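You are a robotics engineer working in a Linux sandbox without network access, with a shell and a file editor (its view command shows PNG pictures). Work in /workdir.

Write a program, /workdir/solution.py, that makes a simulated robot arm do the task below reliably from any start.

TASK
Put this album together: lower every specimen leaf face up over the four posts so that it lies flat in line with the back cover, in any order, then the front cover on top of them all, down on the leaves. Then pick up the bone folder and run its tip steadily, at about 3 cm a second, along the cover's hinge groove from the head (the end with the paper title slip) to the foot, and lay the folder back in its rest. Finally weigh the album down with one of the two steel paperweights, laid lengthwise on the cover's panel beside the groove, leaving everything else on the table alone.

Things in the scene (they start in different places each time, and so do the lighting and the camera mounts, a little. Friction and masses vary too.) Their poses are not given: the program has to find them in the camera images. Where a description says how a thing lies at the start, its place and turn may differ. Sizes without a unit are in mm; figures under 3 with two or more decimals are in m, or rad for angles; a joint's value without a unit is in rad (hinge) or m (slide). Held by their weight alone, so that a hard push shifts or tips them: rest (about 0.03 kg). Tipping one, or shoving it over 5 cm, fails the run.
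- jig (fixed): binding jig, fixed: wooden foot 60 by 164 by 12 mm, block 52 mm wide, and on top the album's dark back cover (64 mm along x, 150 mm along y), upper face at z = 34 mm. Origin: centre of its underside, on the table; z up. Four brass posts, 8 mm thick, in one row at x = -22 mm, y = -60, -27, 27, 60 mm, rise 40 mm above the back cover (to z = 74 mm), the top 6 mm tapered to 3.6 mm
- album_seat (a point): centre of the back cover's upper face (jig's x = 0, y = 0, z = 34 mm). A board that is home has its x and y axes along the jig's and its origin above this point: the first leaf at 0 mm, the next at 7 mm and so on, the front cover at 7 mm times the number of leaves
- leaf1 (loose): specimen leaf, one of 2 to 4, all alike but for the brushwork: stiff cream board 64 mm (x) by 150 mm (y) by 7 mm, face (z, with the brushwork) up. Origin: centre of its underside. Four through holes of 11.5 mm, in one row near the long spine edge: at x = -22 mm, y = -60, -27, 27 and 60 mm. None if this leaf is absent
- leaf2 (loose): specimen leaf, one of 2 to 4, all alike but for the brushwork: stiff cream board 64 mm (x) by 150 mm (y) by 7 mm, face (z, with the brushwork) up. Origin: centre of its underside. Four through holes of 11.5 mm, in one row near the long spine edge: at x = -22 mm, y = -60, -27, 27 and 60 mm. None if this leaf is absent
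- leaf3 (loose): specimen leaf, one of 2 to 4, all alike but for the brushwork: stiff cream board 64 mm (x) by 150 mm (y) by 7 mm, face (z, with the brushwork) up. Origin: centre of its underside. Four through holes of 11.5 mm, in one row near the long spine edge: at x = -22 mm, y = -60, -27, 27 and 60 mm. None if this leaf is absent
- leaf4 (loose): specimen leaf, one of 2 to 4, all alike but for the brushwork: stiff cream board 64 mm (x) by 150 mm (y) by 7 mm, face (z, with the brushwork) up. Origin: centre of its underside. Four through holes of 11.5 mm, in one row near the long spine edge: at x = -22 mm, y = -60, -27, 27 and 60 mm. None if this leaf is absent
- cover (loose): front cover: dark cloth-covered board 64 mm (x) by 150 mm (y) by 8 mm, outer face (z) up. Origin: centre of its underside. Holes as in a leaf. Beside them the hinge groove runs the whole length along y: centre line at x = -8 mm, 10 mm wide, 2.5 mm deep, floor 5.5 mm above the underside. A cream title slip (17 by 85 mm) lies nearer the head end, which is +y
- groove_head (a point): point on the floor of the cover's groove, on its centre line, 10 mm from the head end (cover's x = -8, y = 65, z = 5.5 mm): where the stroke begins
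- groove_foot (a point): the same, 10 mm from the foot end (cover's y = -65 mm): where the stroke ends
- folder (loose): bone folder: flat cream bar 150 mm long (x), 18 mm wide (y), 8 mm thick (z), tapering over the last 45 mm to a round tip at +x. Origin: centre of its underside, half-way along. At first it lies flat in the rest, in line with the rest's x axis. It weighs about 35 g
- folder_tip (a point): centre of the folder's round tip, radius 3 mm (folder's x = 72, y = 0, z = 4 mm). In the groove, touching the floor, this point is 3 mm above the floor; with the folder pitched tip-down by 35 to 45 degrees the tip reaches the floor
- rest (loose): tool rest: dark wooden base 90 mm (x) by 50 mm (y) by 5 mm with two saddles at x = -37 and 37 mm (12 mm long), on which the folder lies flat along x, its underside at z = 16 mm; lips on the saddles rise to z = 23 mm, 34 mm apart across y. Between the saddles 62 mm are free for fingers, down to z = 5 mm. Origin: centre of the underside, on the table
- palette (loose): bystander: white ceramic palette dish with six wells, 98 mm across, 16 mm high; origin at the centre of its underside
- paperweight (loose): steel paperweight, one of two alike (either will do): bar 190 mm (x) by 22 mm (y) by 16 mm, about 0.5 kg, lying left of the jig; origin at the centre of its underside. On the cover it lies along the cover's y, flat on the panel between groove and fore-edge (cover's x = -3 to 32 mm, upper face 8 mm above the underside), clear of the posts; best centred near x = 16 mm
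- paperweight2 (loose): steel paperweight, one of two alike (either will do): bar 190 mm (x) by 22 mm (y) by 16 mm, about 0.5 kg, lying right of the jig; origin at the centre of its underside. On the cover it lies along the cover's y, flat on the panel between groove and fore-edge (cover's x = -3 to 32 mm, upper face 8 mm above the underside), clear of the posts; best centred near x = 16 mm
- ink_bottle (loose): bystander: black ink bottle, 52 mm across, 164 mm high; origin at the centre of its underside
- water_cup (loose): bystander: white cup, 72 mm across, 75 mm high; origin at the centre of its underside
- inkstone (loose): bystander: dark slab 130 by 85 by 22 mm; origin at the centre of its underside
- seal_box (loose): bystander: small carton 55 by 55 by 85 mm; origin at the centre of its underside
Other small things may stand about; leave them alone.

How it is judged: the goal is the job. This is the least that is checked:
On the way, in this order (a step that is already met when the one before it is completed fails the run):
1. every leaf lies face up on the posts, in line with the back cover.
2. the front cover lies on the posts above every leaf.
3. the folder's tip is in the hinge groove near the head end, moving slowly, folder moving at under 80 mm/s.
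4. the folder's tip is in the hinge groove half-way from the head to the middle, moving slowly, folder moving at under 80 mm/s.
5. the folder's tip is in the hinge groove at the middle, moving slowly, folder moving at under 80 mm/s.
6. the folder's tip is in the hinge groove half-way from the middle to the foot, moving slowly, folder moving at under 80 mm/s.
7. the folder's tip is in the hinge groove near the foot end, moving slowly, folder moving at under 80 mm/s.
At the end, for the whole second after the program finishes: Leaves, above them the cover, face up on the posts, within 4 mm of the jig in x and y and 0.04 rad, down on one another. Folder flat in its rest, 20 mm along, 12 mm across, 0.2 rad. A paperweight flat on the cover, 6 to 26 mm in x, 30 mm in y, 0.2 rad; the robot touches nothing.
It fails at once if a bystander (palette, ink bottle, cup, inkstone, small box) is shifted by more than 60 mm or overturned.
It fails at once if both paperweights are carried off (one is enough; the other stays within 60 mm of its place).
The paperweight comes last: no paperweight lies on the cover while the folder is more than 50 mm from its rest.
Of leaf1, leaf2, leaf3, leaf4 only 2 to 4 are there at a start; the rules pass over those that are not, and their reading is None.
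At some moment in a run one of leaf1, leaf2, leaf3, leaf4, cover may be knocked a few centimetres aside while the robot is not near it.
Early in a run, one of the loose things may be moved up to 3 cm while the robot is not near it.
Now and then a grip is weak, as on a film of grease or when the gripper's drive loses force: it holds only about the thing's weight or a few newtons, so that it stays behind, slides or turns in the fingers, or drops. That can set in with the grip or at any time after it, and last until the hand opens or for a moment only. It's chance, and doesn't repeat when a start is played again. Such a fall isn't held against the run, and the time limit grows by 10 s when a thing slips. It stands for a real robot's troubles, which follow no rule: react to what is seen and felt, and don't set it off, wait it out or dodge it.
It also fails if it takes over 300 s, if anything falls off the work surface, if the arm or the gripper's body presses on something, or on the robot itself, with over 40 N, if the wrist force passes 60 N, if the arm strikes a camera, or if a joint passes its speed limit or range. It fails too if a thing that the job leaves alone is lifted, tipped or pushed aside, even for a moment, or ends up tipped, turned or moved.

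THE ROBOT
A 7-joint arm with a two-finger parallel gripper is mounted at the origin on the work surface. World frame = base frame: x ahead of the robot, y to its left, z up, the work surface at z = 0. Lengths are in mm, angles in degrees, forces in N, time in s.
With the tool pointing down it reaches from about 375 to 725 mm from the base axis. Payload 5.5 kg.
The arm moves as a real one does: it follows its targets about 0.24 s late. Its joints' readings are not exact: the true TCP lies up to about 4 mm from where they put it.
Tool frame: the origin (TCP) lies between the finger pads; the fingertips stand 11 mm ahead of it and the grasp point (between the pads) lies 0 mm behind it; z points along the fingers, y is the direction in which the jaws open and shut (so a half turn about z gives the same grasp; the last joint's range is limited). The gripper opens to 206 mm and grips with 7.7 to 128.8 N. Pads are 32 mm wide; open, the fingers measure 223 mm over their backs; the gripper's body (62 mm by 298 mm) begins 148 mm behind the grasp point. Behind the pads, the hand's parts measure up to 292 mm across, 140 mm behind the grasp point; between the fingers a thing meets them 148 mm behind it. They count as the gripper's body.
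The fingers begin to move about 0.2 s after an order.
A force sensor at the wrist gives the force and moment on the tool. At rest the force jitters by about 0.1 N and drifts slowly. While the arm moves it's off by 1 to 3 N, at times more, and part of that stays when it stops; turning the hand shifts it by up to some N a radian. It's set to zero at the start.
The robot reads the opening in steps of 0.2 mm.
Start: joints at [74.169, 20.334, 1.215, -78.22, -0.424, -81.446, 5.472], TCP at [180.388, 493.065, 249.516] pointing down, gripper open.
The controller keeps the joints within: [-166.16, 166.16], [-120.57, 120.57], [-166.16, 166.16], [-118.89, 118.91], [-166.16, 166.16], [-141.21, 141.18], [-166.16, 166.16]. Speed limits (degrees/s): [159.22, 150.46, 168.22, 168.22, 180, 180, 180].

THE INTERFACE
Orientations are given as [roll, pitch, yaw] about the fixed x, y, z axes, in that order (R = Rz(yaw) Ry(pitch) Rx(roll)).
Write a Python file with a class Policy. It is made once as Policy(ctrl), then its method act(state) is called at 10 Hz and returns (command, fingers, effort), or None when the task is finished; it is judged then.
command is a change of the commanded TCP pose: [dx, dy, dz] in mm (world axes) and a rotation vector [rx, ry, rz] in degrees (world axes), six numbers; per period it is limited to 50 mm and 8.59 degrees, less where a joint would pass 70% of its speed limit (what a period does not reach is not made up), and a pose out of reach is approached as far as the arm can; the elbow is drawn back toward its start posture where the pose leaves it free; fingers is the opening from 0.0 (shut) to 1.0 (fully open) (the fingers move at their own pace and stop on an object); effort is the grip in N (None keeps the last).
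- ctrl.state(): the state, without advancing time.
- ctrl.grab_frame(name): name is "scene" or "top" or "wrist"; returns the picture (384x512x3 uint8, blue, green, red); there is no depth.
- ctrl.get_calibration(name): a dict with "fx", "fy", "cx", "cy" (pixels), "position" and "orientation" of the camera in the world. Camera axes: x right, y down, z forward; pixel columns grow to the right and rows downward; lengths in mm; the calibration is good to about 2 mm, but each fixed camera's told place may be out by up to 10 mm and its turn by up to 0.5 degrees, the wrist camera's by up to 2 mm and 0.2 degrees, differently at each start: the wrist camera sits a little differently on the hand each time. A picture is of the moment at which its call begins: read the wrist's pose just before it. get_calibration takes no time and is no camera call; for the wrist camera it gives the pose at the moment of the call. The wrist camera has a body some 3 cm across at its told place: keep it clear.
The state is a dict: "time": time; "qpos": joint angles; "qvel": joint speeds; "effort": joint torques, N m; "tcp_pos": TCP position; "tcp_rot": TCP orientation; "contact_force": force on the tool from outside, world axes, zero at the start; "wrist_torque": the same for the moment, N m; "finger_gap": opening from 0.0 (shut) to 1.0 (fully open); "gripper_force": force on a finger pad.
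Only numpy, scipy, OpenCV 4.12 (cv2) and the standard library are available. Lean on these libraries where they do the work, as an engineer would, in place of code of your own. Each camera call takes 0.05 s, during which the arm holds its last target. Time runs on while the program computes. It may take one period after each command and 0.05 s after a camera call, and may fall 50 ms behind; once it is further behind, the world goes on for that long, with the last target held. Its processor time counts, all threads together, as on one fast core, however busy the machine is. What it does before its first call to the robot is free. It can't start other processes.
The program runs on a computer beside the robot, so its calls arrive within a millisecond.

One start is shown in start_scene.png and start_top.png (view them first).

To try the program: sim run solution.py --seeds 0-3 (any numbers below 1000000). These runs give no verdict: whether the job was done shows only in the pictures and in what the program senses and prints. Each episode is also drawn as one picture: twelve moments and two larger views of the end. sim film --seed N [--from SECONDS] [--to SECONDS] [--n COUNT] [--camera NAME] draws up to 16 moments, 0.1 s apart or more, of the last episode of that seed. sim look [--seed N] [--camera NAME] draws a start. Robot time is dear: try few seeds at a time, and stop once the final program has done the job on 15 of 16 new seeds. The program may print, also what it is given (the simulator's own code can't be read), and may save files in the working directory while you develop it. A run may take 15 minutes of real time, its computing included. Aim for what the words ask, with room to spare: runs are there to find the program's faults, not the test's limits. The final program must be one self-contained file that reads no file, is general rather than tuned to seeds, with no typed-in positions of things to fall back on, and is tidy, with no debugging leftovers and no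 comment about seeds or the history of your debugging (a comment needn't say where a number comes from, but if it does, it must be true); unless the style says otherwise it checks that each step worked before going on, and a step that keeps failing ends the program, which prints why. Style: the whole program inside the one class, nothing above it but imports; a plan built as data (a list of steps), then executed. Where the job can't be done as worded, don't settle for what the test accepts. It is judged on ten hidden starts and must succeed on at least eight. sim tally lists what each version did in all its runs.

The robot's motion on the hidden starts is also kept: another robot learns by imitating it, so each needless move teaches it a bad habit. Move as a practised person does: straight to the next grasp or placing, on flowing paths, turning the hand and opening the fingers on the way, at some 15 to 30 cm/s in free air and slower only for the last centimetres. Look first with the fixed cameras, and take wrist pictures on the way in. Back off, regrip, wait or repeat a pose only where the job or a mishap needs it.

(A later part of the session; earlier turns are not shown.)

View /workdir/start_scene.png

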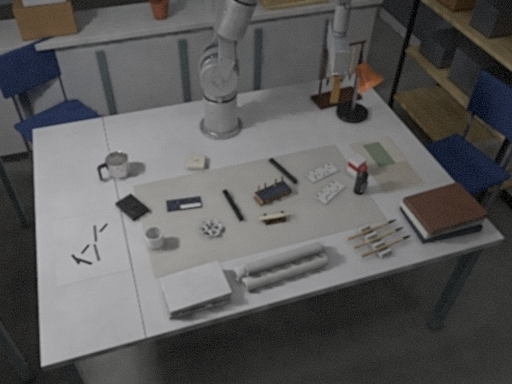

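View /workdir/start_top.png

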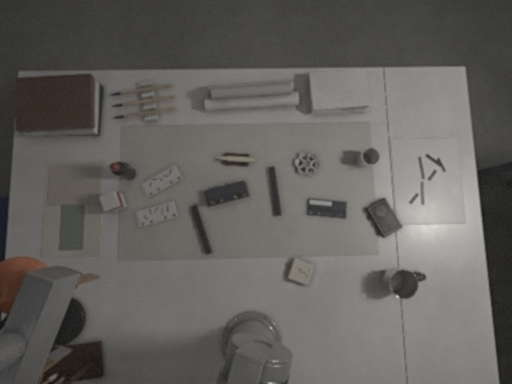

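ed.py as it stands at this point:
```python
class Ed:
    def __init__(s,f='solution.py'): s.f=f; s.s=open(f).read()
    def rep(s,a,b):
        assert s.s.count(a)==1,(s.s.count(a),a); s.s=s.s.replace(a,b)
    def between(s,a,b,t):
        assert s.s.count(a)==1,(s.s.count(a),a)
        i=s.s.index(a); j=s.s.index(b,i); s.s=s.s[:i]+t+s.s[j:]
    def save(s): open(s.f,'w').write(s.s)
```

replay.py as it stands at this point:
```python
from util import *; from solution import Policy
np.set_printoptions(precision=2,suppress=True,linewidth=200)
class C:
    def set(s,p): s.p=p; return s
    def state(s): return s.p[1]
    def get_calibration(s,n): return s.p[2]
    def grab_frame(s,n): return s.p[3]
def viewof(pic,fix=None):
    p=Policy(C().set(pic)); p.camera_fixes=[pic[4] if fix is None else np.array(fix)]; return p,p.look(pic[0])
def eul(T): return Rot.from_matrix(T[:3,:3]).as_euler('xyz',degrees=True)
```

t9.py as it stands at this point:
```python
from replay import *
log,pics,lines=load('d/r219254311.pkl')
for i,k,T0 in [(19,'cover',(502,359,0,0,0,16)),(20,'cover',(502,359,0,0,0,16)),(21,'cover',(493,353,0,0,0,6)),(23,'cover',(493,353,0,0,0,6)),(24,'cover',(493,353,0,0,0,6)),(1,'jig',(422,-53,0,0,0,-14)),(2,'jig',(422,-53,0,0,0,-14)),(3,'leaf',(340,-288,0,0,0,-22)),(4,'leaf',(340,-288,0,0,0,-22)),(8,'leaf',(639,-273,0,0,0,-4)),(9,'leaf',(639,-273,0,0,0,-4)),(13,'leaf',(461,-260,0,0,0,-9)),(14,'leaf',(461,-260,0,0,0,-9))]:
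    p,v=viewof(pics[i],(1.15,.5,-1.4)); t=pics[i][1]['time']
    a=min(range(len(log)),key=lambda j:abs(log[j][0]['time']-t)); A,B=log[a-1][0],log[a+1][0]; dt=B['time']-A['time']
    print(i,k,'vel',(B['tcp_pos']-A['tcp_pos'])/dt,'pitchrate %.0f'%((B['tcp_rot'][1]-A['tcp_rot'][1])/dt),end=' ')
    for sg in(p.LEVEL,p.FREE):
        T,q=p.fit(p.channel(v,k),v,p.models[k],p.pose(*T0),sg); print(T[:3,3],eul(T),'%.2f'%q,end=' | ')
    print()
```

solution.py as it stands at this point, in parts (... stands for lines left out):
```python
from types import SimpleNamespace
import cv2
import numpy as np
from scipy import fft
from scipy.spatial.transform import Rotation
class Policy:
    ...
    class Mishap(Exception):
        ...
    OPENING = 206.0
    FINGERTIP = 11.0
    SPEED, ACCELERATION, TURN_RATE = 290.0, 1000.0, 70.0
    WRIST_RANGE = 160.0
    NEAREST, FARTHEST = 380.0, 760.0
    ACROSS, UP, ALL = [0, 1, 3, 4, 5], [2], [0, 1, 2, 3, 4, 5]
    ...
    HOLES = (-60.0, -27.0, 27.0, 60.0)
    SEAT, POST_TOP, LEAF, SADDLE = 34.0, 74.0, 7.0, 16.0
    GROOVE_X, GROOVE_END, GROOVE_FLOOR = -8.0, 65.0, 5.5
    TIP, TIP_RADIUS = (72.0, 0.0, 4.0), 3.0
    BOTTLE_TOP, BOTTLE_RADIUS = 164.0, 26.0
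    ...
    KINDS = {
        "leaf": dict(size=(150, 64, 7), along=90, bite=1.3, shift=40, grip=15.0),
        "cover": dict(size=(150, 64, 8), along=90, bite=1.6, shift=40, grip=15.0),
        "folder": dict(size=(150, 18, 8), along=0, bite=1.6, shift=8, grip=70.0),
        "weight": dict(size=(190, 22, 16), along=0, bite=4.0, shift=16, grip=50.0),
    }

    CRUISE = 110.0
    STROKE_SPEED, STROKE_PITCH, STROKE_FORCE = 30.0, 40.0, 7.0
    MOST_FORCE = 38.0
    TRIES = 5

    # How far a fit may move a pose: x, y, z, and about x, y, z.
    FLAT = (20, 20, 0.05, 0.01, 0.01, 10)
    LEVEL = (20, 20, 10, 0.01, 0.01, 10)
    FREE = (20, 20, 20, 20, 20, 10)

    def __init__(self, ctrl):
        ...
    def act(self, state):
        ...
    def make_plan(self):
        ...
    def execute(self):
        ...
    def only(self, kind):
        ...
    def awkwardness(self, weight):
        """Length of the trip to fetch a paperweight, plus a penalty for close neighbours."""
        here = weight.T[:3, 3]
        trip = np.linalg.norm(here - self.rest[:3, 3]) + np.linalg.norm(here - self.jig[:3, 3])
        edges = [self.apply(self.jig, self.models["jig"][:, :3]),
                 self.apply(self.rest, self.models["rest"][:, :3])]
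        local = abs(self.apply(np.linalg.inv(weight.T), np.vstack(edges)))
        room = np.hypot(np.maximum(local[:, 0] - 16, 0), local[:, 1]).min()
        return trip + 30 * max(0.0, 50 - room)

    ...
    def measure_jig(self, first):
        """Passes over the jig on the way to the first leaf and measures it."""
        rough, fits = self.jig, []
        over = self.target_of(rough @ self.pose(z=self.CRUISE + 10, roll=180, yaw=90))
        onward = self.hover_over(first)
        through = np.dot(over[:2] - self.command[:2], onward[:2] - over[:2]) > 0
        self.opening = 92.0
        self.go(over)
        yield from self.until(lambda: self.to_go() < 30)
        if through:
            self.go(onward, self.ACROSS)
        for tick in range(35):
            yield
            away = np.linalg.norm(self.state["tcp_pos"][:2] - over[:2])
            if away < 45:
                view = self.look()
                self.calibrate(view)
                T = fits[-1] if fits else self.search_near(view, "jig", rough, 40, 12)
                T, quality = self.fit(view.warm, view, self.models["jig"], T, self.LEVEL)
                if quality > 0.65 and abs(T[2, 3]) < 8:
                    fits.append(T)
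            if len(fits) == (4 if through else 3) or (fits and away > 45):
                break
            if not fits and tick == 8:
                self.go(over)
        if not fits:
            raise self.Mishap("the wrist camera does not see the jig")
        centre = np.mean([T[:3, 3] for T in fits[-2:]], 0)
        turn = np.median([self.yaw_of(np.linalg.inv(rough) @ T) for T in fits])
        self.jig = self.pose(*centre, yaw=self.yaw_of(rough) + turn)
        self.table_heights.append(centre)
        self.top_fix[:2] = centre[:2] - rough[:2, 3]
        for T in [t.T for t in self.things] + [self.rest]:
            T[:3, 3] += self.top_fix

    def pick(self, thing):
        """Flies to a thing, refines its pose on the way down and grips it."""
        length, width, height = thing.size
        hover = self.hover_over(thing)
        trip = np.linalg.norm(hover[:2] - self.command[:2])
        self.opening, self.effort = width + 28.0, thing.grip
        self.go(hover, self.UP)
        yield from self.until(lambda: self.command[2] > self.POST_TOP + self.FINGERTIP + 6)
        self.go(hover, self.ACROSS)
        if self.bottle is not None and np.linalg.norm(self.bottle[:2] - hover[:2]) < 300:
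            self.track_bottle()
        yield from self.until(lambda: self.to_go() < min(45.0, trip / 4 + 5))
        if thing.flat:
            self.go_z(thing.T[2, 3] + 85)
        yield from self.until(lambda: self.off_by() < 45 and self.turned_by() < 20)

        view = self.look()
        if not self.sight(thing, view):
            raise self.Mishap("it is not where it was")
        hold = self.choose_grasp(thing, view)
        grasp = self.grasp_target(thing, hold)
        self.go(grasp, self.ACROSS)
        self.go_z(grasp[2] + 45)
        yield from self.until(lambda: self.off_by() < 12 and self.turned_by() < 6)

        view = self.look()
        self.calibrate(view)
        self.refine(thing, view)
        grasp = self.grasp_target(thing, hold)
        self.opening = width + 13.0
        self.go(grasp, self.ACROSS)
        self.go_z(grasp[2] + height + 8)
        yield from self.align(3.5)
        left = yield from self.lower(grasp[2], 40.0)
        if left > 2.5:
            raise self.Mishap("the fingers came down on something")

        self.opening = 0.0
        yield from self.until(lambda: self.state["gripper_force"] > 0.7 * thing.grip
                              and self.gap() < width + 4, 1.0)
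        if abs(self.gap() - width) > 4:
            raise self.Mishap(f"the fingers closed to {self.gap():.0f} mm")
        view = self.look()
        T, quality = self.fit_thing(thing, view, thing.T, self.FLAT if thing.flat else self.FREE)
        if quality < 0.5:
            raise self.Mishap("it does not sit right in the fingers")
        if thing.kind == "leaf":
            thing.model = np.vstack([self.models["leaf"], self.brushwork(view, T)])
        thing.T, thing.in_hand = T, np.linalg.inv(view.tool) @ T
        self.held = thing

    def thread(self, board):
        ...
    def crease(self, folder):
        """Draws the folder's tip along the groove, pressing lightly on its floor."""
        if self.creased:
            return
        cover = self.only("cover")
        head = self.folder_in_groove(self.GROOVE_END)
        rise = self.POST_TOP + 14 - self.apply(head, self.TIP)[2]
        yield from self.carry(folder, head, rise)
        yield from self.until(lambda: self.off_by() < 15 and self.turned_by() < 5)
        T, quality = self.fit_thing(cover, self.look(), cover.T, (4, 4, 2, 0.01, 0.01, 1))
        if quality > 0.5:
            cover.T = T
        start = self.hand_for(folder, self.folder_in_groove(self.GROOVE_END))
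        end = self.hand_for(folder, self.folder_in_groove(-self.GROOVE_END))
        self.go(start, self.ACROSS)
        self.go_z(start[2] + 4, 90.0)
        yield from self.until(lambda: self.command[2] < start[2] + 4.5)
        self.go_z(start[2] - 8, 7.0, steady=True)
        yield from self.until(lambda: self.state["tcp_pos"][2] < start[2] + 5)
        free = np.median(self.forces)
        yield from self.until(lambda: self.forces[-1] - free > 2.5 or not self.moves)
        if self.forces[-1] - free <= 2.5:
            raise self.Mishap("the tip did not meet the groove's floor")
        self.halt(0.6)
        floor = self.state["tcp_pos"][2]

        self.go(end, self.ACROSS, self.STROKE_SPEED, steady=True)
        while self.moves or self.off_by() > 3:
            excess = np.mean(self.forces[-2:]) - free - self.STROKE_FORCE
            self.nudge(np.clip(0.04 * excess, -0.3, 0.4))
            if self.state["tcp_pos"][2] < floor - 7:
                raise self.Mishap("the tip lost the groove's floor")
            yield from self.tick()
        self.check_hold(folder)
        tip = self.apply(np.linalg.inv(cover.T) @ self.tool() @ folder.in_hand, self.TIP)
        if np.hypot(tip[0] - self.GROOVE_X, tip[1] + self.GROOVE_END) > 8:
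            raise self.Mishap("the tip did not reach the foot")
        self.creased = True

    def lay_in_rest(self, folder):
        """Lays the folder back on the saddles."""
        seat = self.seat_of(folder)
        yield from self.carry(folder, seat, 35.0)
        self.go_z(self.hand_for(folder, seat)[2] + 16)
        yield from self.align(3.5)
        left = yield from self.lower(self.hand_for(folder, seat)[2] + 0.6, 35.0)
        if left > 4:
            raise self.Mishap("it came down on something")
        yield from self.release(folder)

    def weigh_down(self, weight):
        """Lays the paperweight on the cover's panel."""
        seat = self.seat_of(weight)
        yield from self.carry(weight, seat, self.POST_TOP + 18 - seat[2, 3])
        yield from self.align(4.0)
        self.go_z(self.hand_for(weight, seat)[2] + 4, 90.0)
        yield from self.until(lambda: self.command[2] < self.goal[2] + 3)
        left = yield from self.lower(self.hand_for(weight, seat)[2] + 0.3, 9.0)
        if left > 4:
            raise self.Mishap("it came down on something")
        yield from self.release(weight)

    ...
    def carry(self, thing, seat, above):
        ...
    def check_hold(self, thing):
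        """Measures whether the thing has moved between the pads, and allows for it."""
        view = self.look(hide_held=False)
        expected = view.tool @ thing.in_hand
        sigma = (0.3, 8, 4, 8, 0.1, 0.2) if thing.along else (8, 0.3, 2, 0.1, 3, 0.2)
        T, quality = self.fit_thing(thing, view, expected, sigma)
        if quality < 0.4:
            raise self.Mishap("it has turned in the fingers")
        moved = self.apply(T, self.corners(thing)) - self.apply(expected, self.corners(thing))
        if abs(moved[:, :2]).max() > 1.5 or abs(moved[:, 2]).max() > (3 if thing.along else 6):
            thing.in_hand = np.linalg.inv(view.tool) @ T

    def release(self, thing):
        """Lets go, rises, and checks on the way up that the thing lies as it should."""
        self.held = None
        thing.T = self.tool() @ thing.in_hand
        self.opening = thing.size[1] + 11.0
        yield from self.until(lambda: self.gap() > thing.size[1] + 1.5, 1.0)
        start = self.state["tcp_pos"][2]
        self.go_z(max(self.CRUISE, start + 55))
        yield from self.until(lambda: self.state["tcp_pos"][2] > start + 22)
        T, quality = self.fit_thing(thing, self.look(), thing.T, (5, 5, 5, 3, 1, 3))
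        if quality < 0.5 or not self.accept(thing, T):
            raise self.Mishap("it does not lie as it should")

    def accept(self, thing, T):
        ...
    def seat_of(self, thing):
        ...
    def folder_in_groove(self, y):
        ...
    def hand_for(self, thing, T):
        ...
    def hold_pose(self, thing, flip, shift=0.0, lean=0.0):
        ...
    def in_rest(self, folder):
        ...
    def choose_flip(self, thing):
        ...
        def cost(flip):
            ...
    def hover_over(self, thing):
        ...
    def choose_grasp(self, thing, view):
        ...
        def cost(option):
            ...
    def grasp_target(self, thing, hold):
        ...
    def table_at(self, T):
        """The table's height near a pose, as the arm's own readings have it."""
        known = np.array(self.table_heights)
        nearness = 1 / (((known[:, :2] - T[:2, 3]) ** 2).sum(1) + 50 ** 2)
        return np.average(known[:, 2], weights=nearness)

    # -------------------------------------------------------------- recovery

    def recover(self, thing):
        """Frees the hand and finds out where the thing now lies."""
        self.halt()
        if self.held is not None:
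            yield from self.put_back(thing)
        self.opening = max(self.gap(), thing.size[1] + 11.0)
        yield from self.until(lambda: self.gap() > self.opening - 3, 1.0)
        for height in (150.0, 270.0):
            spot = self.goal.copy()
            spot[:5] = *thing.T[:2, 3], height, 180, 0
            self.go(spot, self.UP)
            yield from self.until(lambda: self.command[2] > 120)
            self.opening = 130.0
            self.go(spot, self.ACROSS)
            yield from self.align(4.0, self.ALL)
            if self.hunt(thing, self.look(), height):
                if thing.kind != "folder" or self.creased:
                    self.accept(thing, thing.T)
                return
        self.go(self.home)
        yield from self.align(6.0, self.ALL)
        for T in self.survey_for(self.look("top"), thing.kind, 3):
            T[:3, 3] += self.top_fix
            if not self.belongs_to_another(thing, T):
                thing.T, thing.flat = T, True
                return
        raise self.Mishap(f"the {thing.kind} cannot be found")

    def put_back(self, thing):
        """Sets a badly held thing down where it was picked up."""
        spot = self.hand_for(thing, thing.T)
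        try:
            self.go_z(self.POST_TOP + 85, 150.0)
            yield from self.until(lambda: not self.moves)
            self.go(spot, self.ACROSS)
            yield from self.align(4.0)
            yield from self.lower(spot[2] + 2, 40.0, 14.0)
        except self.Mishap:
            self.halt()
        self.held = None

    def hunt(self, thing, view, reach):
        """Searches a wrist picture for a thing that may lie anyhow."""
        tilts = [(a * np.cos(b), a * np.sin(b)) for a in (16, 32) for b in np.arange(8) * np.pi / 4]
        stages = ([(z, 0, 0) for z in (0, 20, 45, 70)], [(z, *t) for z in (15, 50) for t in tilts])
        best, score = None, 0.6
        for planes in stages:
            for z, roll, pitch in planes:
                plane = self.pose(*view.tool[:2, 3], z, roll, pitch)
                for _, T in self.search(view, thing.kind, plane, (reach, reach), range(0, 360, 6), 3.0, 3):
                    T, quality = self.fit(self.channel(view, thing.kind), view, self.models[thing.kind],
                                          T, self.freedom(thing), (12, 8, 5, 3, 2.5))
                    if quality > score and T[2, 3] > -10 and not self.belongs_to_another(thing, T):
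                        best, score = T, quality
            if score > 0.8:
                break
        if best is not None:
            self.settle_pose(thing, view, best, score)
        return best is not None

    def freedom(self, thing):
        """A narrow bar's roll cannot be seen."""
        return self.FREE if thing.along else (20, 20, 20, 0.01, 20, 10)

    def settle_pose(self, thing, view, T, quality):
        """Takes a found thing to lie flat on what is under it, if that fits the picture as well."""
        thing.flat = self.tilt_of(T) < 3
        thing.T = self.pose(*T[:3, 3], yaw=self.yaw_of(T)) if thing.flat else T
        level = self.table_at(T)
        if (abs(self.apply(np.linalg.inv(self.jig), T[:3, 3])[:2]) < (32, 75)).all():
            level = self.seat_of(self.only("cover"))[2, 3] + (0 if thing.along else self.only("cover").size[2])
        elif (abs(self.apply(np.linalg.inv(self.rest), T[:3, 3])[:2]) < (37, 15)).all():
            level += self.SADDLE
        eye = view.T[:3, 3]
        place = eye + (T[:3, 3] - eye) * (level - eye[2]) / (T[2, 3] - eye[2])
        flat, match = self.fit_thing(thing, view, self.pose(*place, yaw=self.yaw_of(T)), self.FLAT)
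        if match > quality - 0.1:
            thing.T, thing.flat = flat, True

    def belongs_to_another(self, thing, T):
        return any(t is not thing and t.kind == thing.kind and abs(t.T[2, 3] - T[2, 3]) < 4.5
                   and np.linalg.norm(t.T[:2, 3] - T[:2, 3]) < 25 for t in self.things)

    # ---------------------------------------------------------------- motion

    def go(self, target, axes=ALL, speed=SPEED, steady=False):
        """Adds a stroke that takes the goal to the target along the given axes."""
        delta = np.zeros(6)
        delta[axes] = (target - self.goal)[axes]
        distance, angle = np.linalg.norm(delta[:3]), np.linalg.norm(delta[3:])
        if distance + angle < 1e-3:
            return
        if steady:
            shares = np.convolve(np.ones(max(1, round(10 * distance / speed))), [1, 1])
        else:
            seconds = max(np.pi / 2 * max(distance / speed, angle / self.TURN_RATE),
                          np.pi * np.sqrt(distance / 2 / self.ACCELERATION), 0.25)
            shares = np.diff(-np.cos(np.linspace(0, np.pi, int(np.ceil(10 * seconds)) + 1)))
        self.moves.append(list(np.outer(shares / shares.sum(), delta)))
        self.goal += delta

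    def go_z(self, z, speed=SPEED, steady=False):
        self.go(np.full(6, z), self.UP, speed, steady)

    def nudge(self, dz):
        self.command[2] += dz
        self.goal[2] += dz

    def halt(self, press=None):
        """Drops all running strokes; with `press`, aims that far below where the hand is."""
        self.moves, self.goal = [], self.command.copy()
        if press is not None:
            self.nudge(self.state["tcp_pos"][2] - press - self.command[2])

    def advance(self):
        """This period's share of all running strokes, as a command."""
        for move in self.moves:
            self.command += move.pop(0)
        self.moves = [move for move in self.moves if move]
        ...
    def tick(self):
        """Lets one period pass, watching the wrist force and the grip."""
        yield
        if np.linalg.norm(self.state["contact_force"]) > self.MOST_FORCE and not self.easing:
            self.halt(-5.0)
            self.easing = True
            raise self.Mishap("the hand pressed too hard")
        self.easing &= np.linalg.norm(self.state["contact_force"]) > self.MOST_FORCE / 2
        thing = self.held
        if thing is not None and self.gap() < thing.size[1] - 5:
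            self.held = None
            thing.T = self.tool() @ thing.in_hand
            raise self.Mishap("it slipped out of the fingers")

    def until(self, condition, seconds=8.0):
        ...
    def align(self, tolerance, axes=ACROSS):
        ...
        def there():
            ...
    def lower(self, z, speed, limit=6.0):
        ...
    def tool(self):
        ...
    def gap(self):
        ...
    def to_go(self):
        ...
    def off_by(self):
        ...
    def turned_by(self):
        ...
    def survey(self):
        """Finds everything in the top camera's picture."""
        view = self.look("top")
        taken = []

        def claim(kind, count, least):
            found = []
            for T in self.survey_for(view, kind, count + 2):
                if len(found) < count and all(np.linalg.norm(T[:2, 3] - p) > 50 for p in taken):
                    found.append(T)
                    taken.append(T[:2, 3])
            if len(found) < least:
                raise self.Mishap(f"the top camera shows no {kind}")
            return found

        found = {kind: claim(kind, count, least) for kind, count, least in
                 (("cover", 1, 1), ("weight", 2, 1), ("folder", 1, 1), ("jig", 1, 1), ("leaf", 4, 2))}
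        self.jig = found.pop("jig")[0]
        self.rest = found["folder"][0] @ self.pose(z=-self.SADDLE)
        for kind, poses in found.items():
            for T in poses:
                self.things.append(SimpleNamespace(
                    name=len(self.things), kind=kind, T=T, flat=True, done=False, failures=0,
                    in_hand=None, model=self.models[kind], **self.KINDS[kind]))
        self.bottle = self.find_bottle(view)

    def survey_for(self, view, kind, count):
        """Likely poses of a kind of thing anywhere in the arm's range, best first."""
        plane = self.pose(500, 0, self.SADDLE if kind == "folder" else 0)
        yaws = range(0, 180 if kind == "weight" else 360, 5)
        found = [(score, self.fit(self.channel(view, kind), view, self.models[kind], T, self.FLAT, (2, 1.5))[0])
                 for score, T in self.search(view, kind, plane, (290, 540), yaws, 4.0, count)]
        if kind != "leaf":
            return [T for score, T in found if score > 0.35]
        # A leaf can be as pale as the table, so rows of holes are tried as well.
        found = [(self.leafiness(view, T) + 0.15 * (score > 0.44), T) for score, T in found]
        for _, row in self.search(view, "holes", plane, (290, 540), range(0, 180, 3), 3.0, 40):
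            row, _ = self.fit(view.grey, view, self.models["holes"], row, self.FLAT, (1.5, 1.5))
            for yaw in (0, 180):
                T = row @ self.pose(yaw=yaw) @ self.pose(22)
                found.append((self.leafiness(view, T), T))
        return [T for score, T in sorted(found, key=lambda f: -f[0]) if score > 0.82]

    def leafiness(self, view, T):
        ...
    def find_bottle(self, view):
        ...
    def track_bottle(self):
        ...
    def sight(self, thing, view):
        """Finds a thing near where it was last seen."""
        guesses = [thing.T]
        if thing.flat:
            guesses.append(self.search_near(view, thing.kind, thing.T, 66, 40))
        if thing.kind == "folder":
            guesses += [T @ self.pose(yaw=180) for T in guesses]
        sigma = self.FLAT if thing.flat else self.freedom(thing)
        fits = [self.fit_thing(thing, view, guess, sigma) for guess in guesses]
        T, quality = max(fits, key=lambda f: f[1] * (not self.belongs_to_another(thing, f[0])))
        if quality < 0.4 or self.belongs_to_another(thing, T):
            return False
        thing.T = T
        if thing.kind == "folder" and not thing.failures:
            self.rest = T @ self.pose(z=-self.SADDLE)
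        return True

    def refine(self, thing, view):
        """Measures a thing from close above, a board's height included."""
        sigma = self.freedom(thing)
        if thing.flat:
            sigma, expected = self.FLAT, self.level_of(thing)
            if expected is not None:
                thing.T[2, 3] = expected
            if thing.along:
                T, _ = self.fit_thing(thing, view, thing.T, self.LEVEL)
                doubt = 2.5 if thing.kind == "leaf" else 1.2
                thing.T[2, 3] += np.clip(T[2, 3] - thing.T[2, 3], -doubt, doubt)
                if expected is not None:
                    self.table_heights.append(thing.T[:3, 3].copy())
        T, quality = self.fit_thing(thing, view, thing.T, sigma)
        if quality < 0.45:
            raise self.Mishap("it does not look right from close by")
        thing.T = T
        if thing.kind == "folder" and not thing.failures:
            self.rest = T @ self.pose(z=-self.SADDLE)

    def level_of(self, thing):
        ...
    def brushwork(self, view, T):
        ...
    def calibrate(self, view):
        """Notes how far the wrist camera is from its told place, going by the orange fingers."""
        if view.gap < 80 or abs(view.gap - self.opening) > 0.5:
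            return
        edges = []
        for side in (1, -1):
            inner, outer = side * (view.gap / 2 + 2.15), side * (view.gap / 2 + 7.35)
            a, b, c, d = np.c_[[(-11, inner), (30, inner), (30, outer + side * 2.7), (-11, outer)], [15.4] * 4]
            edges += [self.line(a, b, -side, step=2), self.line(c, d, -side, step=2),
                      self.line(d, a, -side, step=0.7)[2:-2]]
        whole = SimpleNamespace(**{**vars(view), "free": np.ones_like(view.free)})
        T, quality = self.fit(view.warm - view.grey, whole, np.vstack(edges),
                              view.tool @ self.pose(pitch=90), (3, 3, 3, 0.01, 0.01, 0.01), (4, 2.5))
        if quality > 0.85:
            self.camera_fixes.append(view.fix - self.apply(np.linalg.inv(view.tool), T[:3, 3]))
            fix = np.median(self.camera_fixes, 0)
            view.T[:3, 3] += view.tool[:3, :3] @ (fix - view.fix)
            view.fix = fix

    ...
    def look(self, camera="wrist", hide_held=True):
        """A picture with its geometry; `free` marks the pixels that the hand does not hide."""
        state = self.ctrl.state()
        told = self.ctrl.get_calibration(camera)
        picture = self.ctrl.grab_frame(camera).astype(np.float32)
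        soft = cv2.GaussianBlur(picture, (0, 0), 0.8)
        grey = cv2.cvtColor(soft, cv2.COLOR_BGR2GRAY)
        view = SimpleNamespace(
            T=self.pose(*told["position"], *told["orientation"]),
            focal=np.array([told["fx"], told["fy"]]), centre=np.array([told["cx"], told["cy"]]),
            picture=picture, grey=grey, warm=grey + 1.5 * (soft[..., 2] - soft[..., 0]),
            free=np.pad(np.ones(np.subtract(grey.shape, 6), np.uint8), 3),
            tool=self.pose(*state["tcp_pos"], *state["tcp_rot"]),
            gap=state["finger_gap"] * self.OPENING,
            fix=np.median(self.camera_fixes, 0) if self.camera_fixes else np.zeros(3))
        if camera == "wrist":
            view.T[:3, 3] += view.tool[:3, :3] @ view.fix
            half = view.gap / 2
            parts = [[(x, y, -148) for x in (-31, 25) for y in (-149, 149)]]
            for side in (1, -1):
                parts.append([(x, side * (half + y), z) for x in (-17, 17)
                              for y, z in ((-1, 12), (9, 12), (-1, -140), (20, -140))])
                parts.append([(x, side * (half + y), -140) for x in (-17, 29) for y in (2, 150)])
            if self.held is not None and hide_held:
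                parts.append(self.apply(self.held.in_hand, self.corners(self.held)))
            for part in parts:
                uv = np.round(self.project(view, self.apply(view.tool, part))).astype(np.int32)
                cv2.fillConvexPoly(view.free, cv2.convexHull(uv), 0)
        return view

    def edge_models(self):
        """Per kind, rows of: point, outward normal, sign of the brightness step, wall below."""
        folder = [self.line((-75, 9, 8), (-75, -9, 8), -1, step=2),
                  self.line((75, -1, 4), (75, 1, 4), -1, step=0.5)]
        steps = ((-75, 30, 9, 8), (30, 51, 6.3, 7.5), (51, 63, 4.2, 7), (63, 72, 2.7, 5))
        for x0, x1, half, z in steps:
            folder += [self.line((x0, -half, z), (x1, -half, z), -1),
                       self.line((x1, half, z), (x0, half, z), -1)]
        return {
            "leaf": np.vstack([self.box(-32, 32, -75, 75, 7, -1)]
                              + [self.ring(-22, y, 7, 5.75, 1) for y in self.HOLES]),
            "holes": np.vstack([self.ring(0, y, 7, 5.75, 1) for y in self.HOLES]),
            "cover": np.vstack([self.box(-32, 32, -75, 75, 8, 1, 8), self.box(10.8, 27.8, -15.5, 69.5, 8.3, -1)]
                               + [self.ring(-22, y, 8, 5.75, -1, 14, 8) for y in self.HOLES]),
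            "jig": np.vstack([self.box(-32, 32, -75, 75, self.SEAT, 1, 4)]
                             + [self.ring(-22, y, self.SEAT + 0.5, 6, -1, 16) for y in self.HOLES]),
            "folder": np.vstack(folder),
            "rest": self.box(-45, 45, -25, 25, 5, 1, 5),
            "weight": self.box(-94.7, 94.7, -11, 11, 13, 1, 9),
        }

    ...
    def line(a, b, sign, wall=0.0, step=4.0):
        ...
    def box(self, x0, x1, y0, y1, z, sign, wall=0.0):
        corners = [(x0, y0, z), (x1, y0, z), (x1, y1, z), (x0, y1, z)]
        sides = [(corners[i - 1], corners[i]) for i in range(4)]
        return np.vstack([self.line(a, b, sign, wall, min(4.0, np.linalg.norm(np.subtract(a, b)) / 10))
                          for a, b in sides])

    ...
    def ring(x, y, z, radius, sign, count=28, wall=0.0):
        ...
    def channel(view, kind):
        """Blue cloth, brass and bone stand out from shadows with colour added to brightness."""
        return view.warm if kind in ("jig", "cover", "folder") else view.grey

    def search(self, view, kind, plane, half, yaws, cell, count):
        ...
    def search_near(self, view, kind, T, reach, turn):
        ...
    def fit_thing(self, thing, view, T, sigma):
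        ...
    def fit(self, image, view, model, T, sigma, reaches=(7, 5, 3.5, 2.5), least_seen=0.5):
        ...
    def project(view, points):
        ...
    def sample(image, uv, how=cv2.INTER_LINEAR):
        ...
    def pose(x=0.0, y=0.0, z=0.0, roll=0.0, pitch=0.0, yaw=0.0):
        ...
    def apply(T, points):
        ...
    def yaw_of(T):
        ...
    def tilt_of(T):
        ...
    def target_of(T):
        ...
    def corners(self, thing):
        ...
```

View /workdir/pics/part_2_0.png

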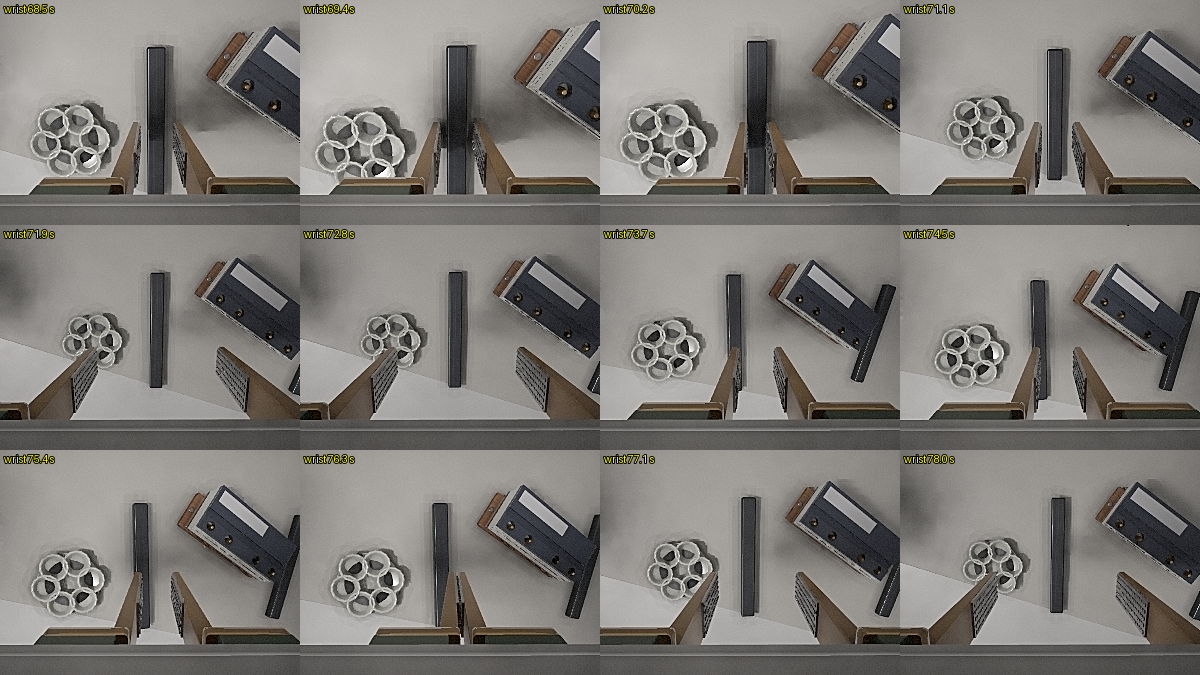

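```bash
cd /workdir; python3 - <<'E'
from ed import Ed
e=Ed()
# stroke end
e.rep('''        while self.moves or self.off_by() > 3:
''','''        for _ in range(len(self.moves[-1]) + 2):
''')
e.rep("self.folder_in_groove(-self.GROOVE_END))","self.folder_in_groove(-self.GROOVE_END - 2))")
e.rep('''        self.check_hold(folder)
        tip = self.apply(np.linalg.inv(cover.T) @ self.tool() @ folder.in_hand, self.TIP)
        if np.hypot(tip[0] - self.GROOVE_X, tip[1] + self.GROOVE_END) > 8:
            raise self.Mishap("the tip did not reach the foot")
''','''        if np.median(pressed) < self.STROKE_FORCE / 2:
            raise self.Mishap("the tip did not press on the groove's floor")
        self.check_hold(folder)
        tip = self.apply(np.linalg.inv(cover.T) @ self.pose(*self.goal) @ folder.in_hand, self.TIP)
        if np.hypot(tip[0] - self.GROOVE_X, tip[1] + self.GROOVE_END) > 8:
            raise self.Mishap("the tip did not reach the foot")
''')
e.rep('''            excess = np.mean(self.forces[-2:]) - free - self.STROKE_FORCE
            self.nudge(np.clip(0.04 * excess, -0.3, 0.4))''','''            pressed.append(np.mean(self.forces[-2:]) - free)
            self.nudge(np.clip(0.04 * (pressed[-1] - self.STROKE_FORCE), -0.3, 0.4))''')
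e.rep('''        floor = self.state["tcp_pos"][2]
''','''        floor, pressed = self.state["tcp_pos"][2], []
''')
e.rep('''        seat = self.seat_of(folder)
        yield from self.carry(folder, seat, 35.0)''','''        seat = self.seat_of(folder)
        self.effort = self.LIGHT_GRIP
        yield from self.carry(folder, seat, 35.0)''')
e.rep("+ 0.6, 35.0)\n        if left > 4:","+ 0.6, 35.0, 10.0)\n        if left > 5:")
e.rep("+ 0.3, 9.0)","+ 0.3, 9.0, 12.0)")
e.rep("    MOST_FORCE = 38.0\n","    LIGHT_GRIP, MOST_FORCE = 25.0, 38.0\n")
e.rep("self.off_by() < 12 and self.turned_by() < 6","self.off_by() < 9 and self.turned_by() < 6")
# channels
e.rep("picture=picture, grey=grey, warm=grey + 1.5 * (soft[..., 2] - soft[..., 0]),","picture=picture, grey=grey, tint=1.5 * (soft[..., 2] - soft[..., 0]),")
e.rep('''"""Blue cloth, brass and bone stand out from shadows with colour added to brightness."""
        return view.warm if kind in ("jig", "cover", "folder") else view.grey''','''"""Blue cloth, brass and bone stand out from shadows and the mat by their colour."""
        if kind == "folder":
            return 0.35 * view.grey + view.tint
        return view.grey + view.tint if kind in ("jig", "cover") else view.grey''')
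e.rep('self.fit(view.warm, view, self.models["jig"]','self.fit(self.channel(view, "jig"), view, self.models["jig"]')
e.rep("view.warm - view.grey","view.tint")
e.rep("if quality < 0.4:\n            raise self.Mishap(\"it has turned","if quality < 0.35:\n            raise self.Mishap(\"it has turned")
# denser ends on the bars
e.rep('''[self.line((-75, 9, 8), (-75, -9, 8), -1, step=2),
                  self.line((75, -1, 4), (75, 1, 4), -1, step=0.5)]''','''[self.line((-75, 8, 8), (-75, -8, 8), -1, step=1),
                  self.line((75, -1, 4), (75, 1, 4), -1, step=0.25)]''')
e.rep("np.linalg.norm(np.subtract(a, b)) / 10))","np.linalg.norm(np.subtract(a, b)) / 16))")
# recovery
e.rep('''            thing.T = self.tool() @ thing.in_hand
            raise self.Mishap("it slipped out''','''            lost_at = self.tool() @ thing.in_hand
            thing.stayed = thing.flat and np.linalg.norm(lost_at[:3, 3] - thing.T[:3, 3]) < 40
            if not thing.stayed:
                thing.T = lost_at
            raise self.Mishap("it slipped out''')
e.rep("flat=True, done=False, failures=0,\n                    in_hand=None,","flat=True, done=False, stayed=False,\n                    failures=0, in_hand=None,")
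e.between("    def recover(","    def belongs_to_another",'''    def recover(self, thing):
        """Frees the hand and finds out where the thing now lies."""
        if thing.stayed:
            thing.stayed = False
            return
        self.halt()
        if self.held is not None:
            yield from self.put_back(thing)
        self.opening = max(self.gap(), thing.size[1] + 11.0)
        yield from self.until(lambda: self.gap() > self.opening - 3, 1.0)
        for height in (150.0, 270.0):
            spot = self.goal.copy()
            spot[:5] = *thing.T[:2, 3], height, 180, 0
            self.go(spot, self.UP)
            yield from self.until(lambda: self.command[2] > 120)
            self.opening = 170.0
            self.go(spot, self.ACROSS)
            yield from self.align(3.0, self.ALL)
            if self.hunt(thing, self.look(), height):
                self.accept(thing, thing.T)
                return
        self.go(self.home)
        yield from self.align(6.0, self.ALL)
        for T in self.survey_for(self.look("top"), thing.kind, 3):
            T[:3, 3] += self.top_fix
            if not self.belongs_to_another(thing, T):
                T[2, 3] = self.support_under(thing, T)
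                thing.T, thing.flat = T, True
                return
        raise self.Mishap(f"the {thing.kind} cannot be found")

    def put_back(self, thing):
        """Sets a badly held thing down where it was picked up."""
        spot = self.hand_for(thing, thing.T)
        self.effort = min(thing.grip, self.LIGHT_GRIP)
        try:
            self.go_z(self.POST_TOP + 85)
            yield from self.until(lambda: self.command[2] > self.POST_TOP + 75)
            self.go(spot, self.ACROSS)
            yield from self.align(6.0)
            self.go_z(spot[2] + 70)
            yield from self.until(lambda: not self.moves)
            yield from self.lower(spot[2] + 2, 55.0, 14.0)
        except self.Mishap:
            self.halt()
        self.held = None

    def hunt(self, thing, view, reach):
        """Searches a wrist picture for a thing that may lie flat or lean on something."""
        cover = self.only("cover")
        if thing.kind == "folder":
            self.hide(view, self.apply(cover.T, [(x, y, 8) for x in (8, 31) for y in (-19, 73)]))

        def candidates(z, roll=0.0, pitch=0.0):
            plane = self.pose(*view.tool[:2, 3], z, roll, pitch)
            return [T for _, T in self.search(view, thing.kind, plane, (reach, reach), range(0, 360, 5), 3.0, 3)]

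        def lying():
            for level in {self.table_at(view.tool), self.support_under(thing, self.rest),
                          self.support_under(thing, self.jig)}:
                for T in candidates(level):
                    if abs(self.support_under(thing, T) - level) < 4:
                        for flip in (0, 180):
                            yield T @ self.pose(yaw=flip), self.FREE if thing.along else self.FLAT

        def leaning():
            if thing.along:
                tilts = [(a * np.cos(b), a * np.sin(b)) for a in (16, 32) for b in np.arange(8) * np.pi / 4]
                for plane in [(z,) for z in (20, 45, 70)] + [(z, *t) for z in (15, 50) for t in tilts]:
                    yield from ((T, self.FREE) for T in candidates(*plane))
                return
            # A bar's height and slope look alike, so one end is taken to be on the table.
            for T in candidates(15.0) + candidates(45.0):
                for pitch in np.r_[-48:49:4]:
                    z = self.table_at(T) + thing.size[0] / 2 * abs(np.sin(np.radians(pitch)))
                    place = view.T[:3, 3] + (T[:3, 3] - view.T[:3, 3]) * (z - view.T[2, 3]) / (T[2, 3] - view.T[2, 3])
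                    for shift, flip in ((-12, 0), (12, 0), (-12, 180), (12, 180)):
                        start = self.pose(*place, yaw=self.yaw_of(T) + flip) @ self.pose(shift, pitch=pitch)
                        yield start, self.FLAT

        best, score = None, 0.6
        for guesses in (lying, leaning):
            for guess, sigma in guesses():
                T, quality = self.fit(self.channel(view, thing.kind), view, thing.model, guess, sigma,
                                      (12, 8, 5, 3, 2.5), 0.8)
                if quality > score and self.can_lie_so(thing, T):
                    best, score = T, quality
            if score > 0.8:
                break
        if best is not None:
            thing.flat = self.tilt_of(best) < 3
            thing.T = self.pose(*best[:3, 3], yaw=self.yaw_of(best)) if thing.flat else best
        return best is not None

    def support_under(self, thing, T):
        """The height of the album, the saddles or the table under a pose."""
        cover = self.only("cover")
        if (abs(self.apply(np.linalg.inv(self.jig), T[:3, 3])[:2]) < (32, 75)).all():
            return self.seat_of(cover)[2, 3] + cover.done * cover.size[2]
        on_rest = (abs(self.apply(np.linalg.inv(self.rest), T[:3, 3])[:2]) < (37, 15)).all()
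        return self.table_at(T) + on_rest * self.SADDLE

    def can_lie_so(self, thing, T):
        """Whether a pose neither floats, nor sinks into the table, nor is another thing's."""
        corners = self.apply(T, self.corners(thing))
        lowest = corners[:, 2].min() - self.table_at(T)
        at_jig = np.linalg.norm(T[:2, 3] - self.jig[:2, 3]) < 110
        return -7 < lowest < (self.POST_TOP + 6 if at_jig else 28) and not self.belongs_to_another(thing, T)

    def freedom(self, thing):
        """A leaning board can be measured in full, a leaning bar only within its plane."""
        return self.FREE if thing.along and not thing.flat else self.FLAT

''')
e.rep("sigma = self.FLAT if thing.flat else self.freedom(thing)\n        fits = [self.fit_thing(thing, view, guess, sigma) for","fits = [self.fit_thing(thing, view, guess, self.freedom(thing)) for")
e.rep("self.FLAT if thing.flat else self.FREE)","self.freedom(thing))")
e.rep('''        sigma = self.freedom(thing)
        if thing.flat:
            sigma, expected = self.FLAT, self.level_of(thing)''','''        if thing.flat:
            expected = self.level_of(thing)''')
e.rep('''self.fit_thing(thing, view, thing.T, sigma)
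        if quality < 0.45''','''self.fit_thing(thing, view, thing.T, self.freedom(thing))
        if quality < 0.45''')
e.rep('''                uv = np.round(self.project(view, self.apply(view.tool, part))).astype(np.int32)
                cv2.fillConvexPoly(view.free, cv2.convexHull(uv), 0)
        return view
''','''                self.hide(view, self.apply(view.tool, part))
        return view

    def hide(self, view, corners):
        uv = np.round(self.project(view, corners)).astype(np.int32)
        cv2.fillConvexPoly(view.free, cv2.convexHull(uv), 0)
''')
e.save()
E
cat > t12.py <<'E'
from replay import *
import re
for f in('d/r219738067.pkl','d/r219737941.pkl','d/r219254311.pkl'):
    log,pics,lines=load(f); on=False
    for l in lines:
        if 'PICK' in l: on='folder' in l
        m=re.search(r'fit (\w+) #(\d+) q (\S+) \[(.*?)\] yaw (\S+) tilt (\S+)',l)
        if on and m and m[1]!='crease' and float(m[5])>0:
            p,v=viewof(pics[int(m[2])]); T=p.pose(*map(float,m[4].split()),0,float(m[6]),float(m[5]))
            q=[p.fit(ch,v,p.models['folder'],T,p.FLAT,least_seen=.2 if v.gap<22 else .5)[1] for ch in(v.grey+v.tint,.35*v.grey+v.tint,.15*v.grey+v.tint)]
            print(m[1],m[2],m[3],np.round(q,2),end=' | ')
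    print('\n')
E
python3 t12.py; python3 t5.py 0 100 | grep -oE "^[0-9]+|\] \[-?[0-9]+, -?[0-9]+, -?[0-9]+|FAIL.*" | paste -sd' ' | tr -d '[]'
```

```text
sight 27 0.64 [0.69 0.63 0.6 ] | sight 27 0.48 [0.43 0.43 0.28] | refine 28 0.88 [0.85 0.86 0.89] | pick 29 0.97 [0.97 0.97 0.97] | check_hold 30 0.32 [0.88 0.75 0.73] | settle_pose 31 0.93 [0.9  0.9  0.92] | sight 32 0.88 [0.85 0.89 0.91] | sight 32 0.88 [0.85 0.89 0.91] | refine 33 0.87 [0.85 0.9  0.91] | pick 34 1.00 [1.   0.97 0.97] | check_hold 35 0.36 [0.88 0.78 0.72] | settle_pose 36 0.94 [0.91 0.91 0.92] | sight 37 0.91 [0.88 0.89 0.92] | sight 37 0.91 [0.88 0.89 0.92] | refine 38 0.92 [0.9  0.9  0.92] | pick 39 0.97 [0.97 0.97 0.97] | check_hold 40 0.45 [0.84 0.72 0.62] | check_hold 42 0.52 [0.55 0.53 0.57] | check_hold 43 0.42 [0.91 0.78 0.75] | release 44 0.89 [0.91 0.93 0.94] | 

sight 27 0.91 [0.85 0.86 0.86] | sight 27 0.90 [0.87 0.86 0.86] | refine 28 0.94 [0.91 0.91 0.92] | pick 29 0.91 [0.92 0.97 0.97] | check_hold 30 0.48 [0.72 0.79 0.9 ] | 

sight 28 0.92 [0.91 0.91 0.91] | sight 28 0.92 [0.91 0.91 0.91] | refine 29 0.94 [0.91 0.91 0.93] | pick 30 0.68 [0.97 0.97 1.  ] | check_hold 31 0.47 [0.82 0.9  1.  ] | check_hold 33 0.53 [1. 1. 1.] | check_hold 34 0.36 [0.72 0.79 1.  ] | 

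0  -17, 3, 94 1  16, -16, 88 2  -16, 15, -42 3  1, -22, -43 4  -15, 10, 78 5  -7, -8, 74 6  -5, -8, 86 7  -11, -8, -43 8  8, -7, 82 9  10, 11, 102 10  -14, -4, 97 11  -17, 8, -97 12  -12, 3, -46 13  -8, 12, -41 14  11, 0, 93 15  -17, 6, 87 16  -14, 0, -45 17  -6, 14, 93 18  -16, -4, 93 19  -16, 7, 91 20  0, -10, 103 21  -14, -13, -39 22  5, 6, -41 23  -15, 9, -44 24  -2, -11, -44 25  -4, -11, 138 26  5, -1, 77 27  -8, 0, 76 28  1, -19, 137 29  -7, -2, -41 30  4, 6, -43 31  -2, 0, 81 32  -5, 18, 97 33  -10, 7, 87 34  4, -1, 102 35  16, -8, 101 36  -5, 15, -43 37  7, 0, 78 38  3, -4, 86 39  -7, -18, -44 40  -15, -4, 83 41  4, 2, 93 42  5, 12, 100 43  11, 2, 84 44  7, -9, -41 45  10, -1, 100 46  6, -2, 94 47  -13, -8, -40 48  4, -19, -44 49  5, 14, 107 50  16, 8, -45 51  -11, 6, 136 52  -17, -17, 75 53  15, 14, -43 54  3, -9, 79 55  -17, -28, 133 56  8, 7, -91 57  -6, 5, 135 58  -11, -9, 75 59  -6, 20, 105 60  15, -8, 101 61  9, 16, 96 62  -7, 3, 99 63  0, 14, -41 64  -5, -2, 96 65  -11, 4, -47 66  4, -5, 88 67  -9, 8, 81 68  5, 2, 94 69  8, 2, 90 70  15, -15, -46 71  4, -3, 80 72  -14, -8, -44 73  16, 8, -45 74  5, 18, 100 75  8, -3, 107 76  7, 19, -45 77  -8, -8, 76 78  11, 5, 82 79  -17, 19, 86 80  -11, -5, 92 81  5, -18, 80 82  15, -1, 81 83  -6, -1, 89 84  12, 14, 81 85  -1, 4, -41 86  -5, -1, 76 87  -3, -7, 83 88  5, -4, 85 89  -18, 2, -41 90  -3, 8, 104 91  -6, 7, 105 92  -5, 7, -41 93  -4, 17, 90 94  -17, -5, 102 95  -6, -14, -46 96  14, -2, -41 97  17, 2, 74 98  -9, -12, 71 99  15, 3, 89
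```

```bash
cd /workdir; python3 - <<'E'
from ed import Ed
e=Ed()
e.rep('''            "rest": self.box(-45, 45, -25, 25, 5, 1, 5),
''','''            "folder in rest": np.vstack(folder + [self.line((-45, -25, -11), (45, -25, -11), 1, step=2),
                                                  self.line((45, 25, -11), (-45, 25, -11), 1, step=2)]),
''')
e.rep('self.apply(self.rest, self.models["rest"][:, :3])','self.apply(self.rest, self.models["folder in rest"][:, :3])')
e.rep('("folder", 1, 1), ("jig"','("folder in rest", 1, 1), ("jig"')
e.rep('''        self.rest = found["folder"][0]''','''        found["folder"] = found.pop("folder in rest")
        self.rest = found["folder"][0]''')
e.rep('self.SADDLE if kind == "folder" else 0','self.SADDLE if kind == "folder in rest" else 0')
e.save()
E
python3 t5.py 0 100 | grep -oE "^[0-9]+|\] \[-?[0-9]+, -?[0-9]+, -?[0-9]+|FAIL.*" | paste -sd' ' | tr -d '[]'
cat > t13.py <<'E'
from replay import *
log,pics,lines=load('d/r219738067.pkl')
for i in(30,35,40,42,43):
    p,v=viewof(pics[i]); T=v.tool@p.pose(-1.2,-.54,5.87,180)
    for ch in(v.grey+v.tint,.35*v.grey+v.tint):
      for sg in(p.FLAT,(8,.3,2,.1,3,.2)):
        T1,q=p.fit(ch,v,p.models['folder'],T,sg,least_seen=.2); print((np.linalg.inv(T)@T1)[:3,3],'%.2f'%eul(np.linalg.inv(T)@T1)[2],'%.2f'%q,end=' | ')
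    print()
E
python3 t13.py
```

```text
0  -17, 3, 16 1  16, -16, -16 2  -16, 15, -23 3  1, -22, -3 4  -15, 10, -9 5  -7, -8, -4 6  -5, -8, -7 7  -11, -8, -26 8  8, -7, 5 9  10, 11, 23 10  -14, -4, -3 11  -17, 8, 1 12  -12, 3, 15 13  -8, 12, 13 14  11, 0, -4 15  -17, 6, 4 16  -14, 0, -15 17  -6, 14, -9 18  -16, -4, 8 19  -16, 7, 0 20  0, -10, -3 21  -14, -13, 20 22  5, 6, 0 23  -15, 9, 1 24  -2, -11, -13 25  -4, -11, -4 26  5, -1, 3 27  -8, 0, -9 28  1, -19, 12 29  -7, -2, -6 30  4, 6, 4 31  -2, 0, 8 32  -5, 18, -2 33  -10, 7, -10 34  4, -1, 13 35  16, -8, -4 36  -5, 15, 21 37  7, 0, 20 38  3, -4, 8 39  -7, -18, 15 40  -15, -4, 6 41  4, 2, -1 42  5, 12, 7 43  11, 2, 7 44  7, -9, -14 45  10, -1, 15 46  6, -2, 0 47  -13, -8, -8 48  4, -19, 10 49  5, 14, -33 50  16, 8, 18 51  -11, 6, -4 52  -17, -17, -23 53  15, 14, -23 54  3, -9, 25 55  -17, -28, -2 56  8, 7, 1 57  -6, 5, -10 58  -11, -9, -5 59  -6, 20, 3 60  15, -8, 12 61  9, 16, 17 62  -7, 3, 14 63  0, 14, -11 64  -5, -2, 14 65  -11, 4, -14 66  4, -5, -5 67  -9, 8, -8 68  5, 2, -7 69  8, 2, 5 70  15, -15, -2 71  4, -3, -26 72  -14, -8, 8 73  16, 8, -1 74  5, 18, 1 75  8, -3, 30 76  7, 19, 8 77  -8, -8, -24 78  11, 5, 16 79  -17, 19, 3 80  -11, -5, 0 81  5, -18, -3 82  15, -1, 8 83  -6, -1, -17 84  12, 14, 4 85  -1, 4, 13 86  -5, -1, 10 87  -3, -7, -3 88  5, -4, -8 89  -18, 2, -28 90  -3, 8, -27 91  -6, 7, -8 92  -5, 7, 1 93  -4, 17, -2 94  -17, -5, -11 95  -6, -14, -14 96  14, -2, 25 97  17, 2, 15 98  -9, -12, -8 99  15, 3, 6
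[-0.66 -2.21  0.  ] 0.37 0.88 | [-0.82  0.08 -0.13] 0.03 0.51 | [-0.61 -2.02  0.  ] 0.29 0.75 | [-0.75  0.04 -0.07] 0.00 0.57 | 
[-0.4  -2.05  0.  ] 0.36 0.88 | [-0.32  0.05 -0.09] 0.01 0.50 | [-0.32 -1.8   0.  ] 0.25 0.76 | [-0.28  0.04 -0.11] -0.01 0.53 | 
[-0.18 -1.75  0.  ] 0.09 0.76 | [-0.22  0.06 -0.13] -0.02 0.45 | [-0.17 -1.61  0.  ] 0.02 0.76 | [-0.19  0.   -0.03] -0.02 0.47 | 
[-1.03 -2.92 -0.  ] 1.63 0.62 | [-1.25 -0.04  0.  ] -0.02 0.41 | [-0.92 -3.16  0.  ] 2.08 0.55 | [-1.21 -0.05  0.  ] -0.02 0.43 | 
[-0.18 -2.06  0.  ] 0.18 0.91 | [-0.19  0.12 -0.28] -0.04 0.58 | [-0.14 -2.17  0.  ] 0.51 0.81 | [-0.18  0.03 -0.1 ] -0.02 0.55 |
```

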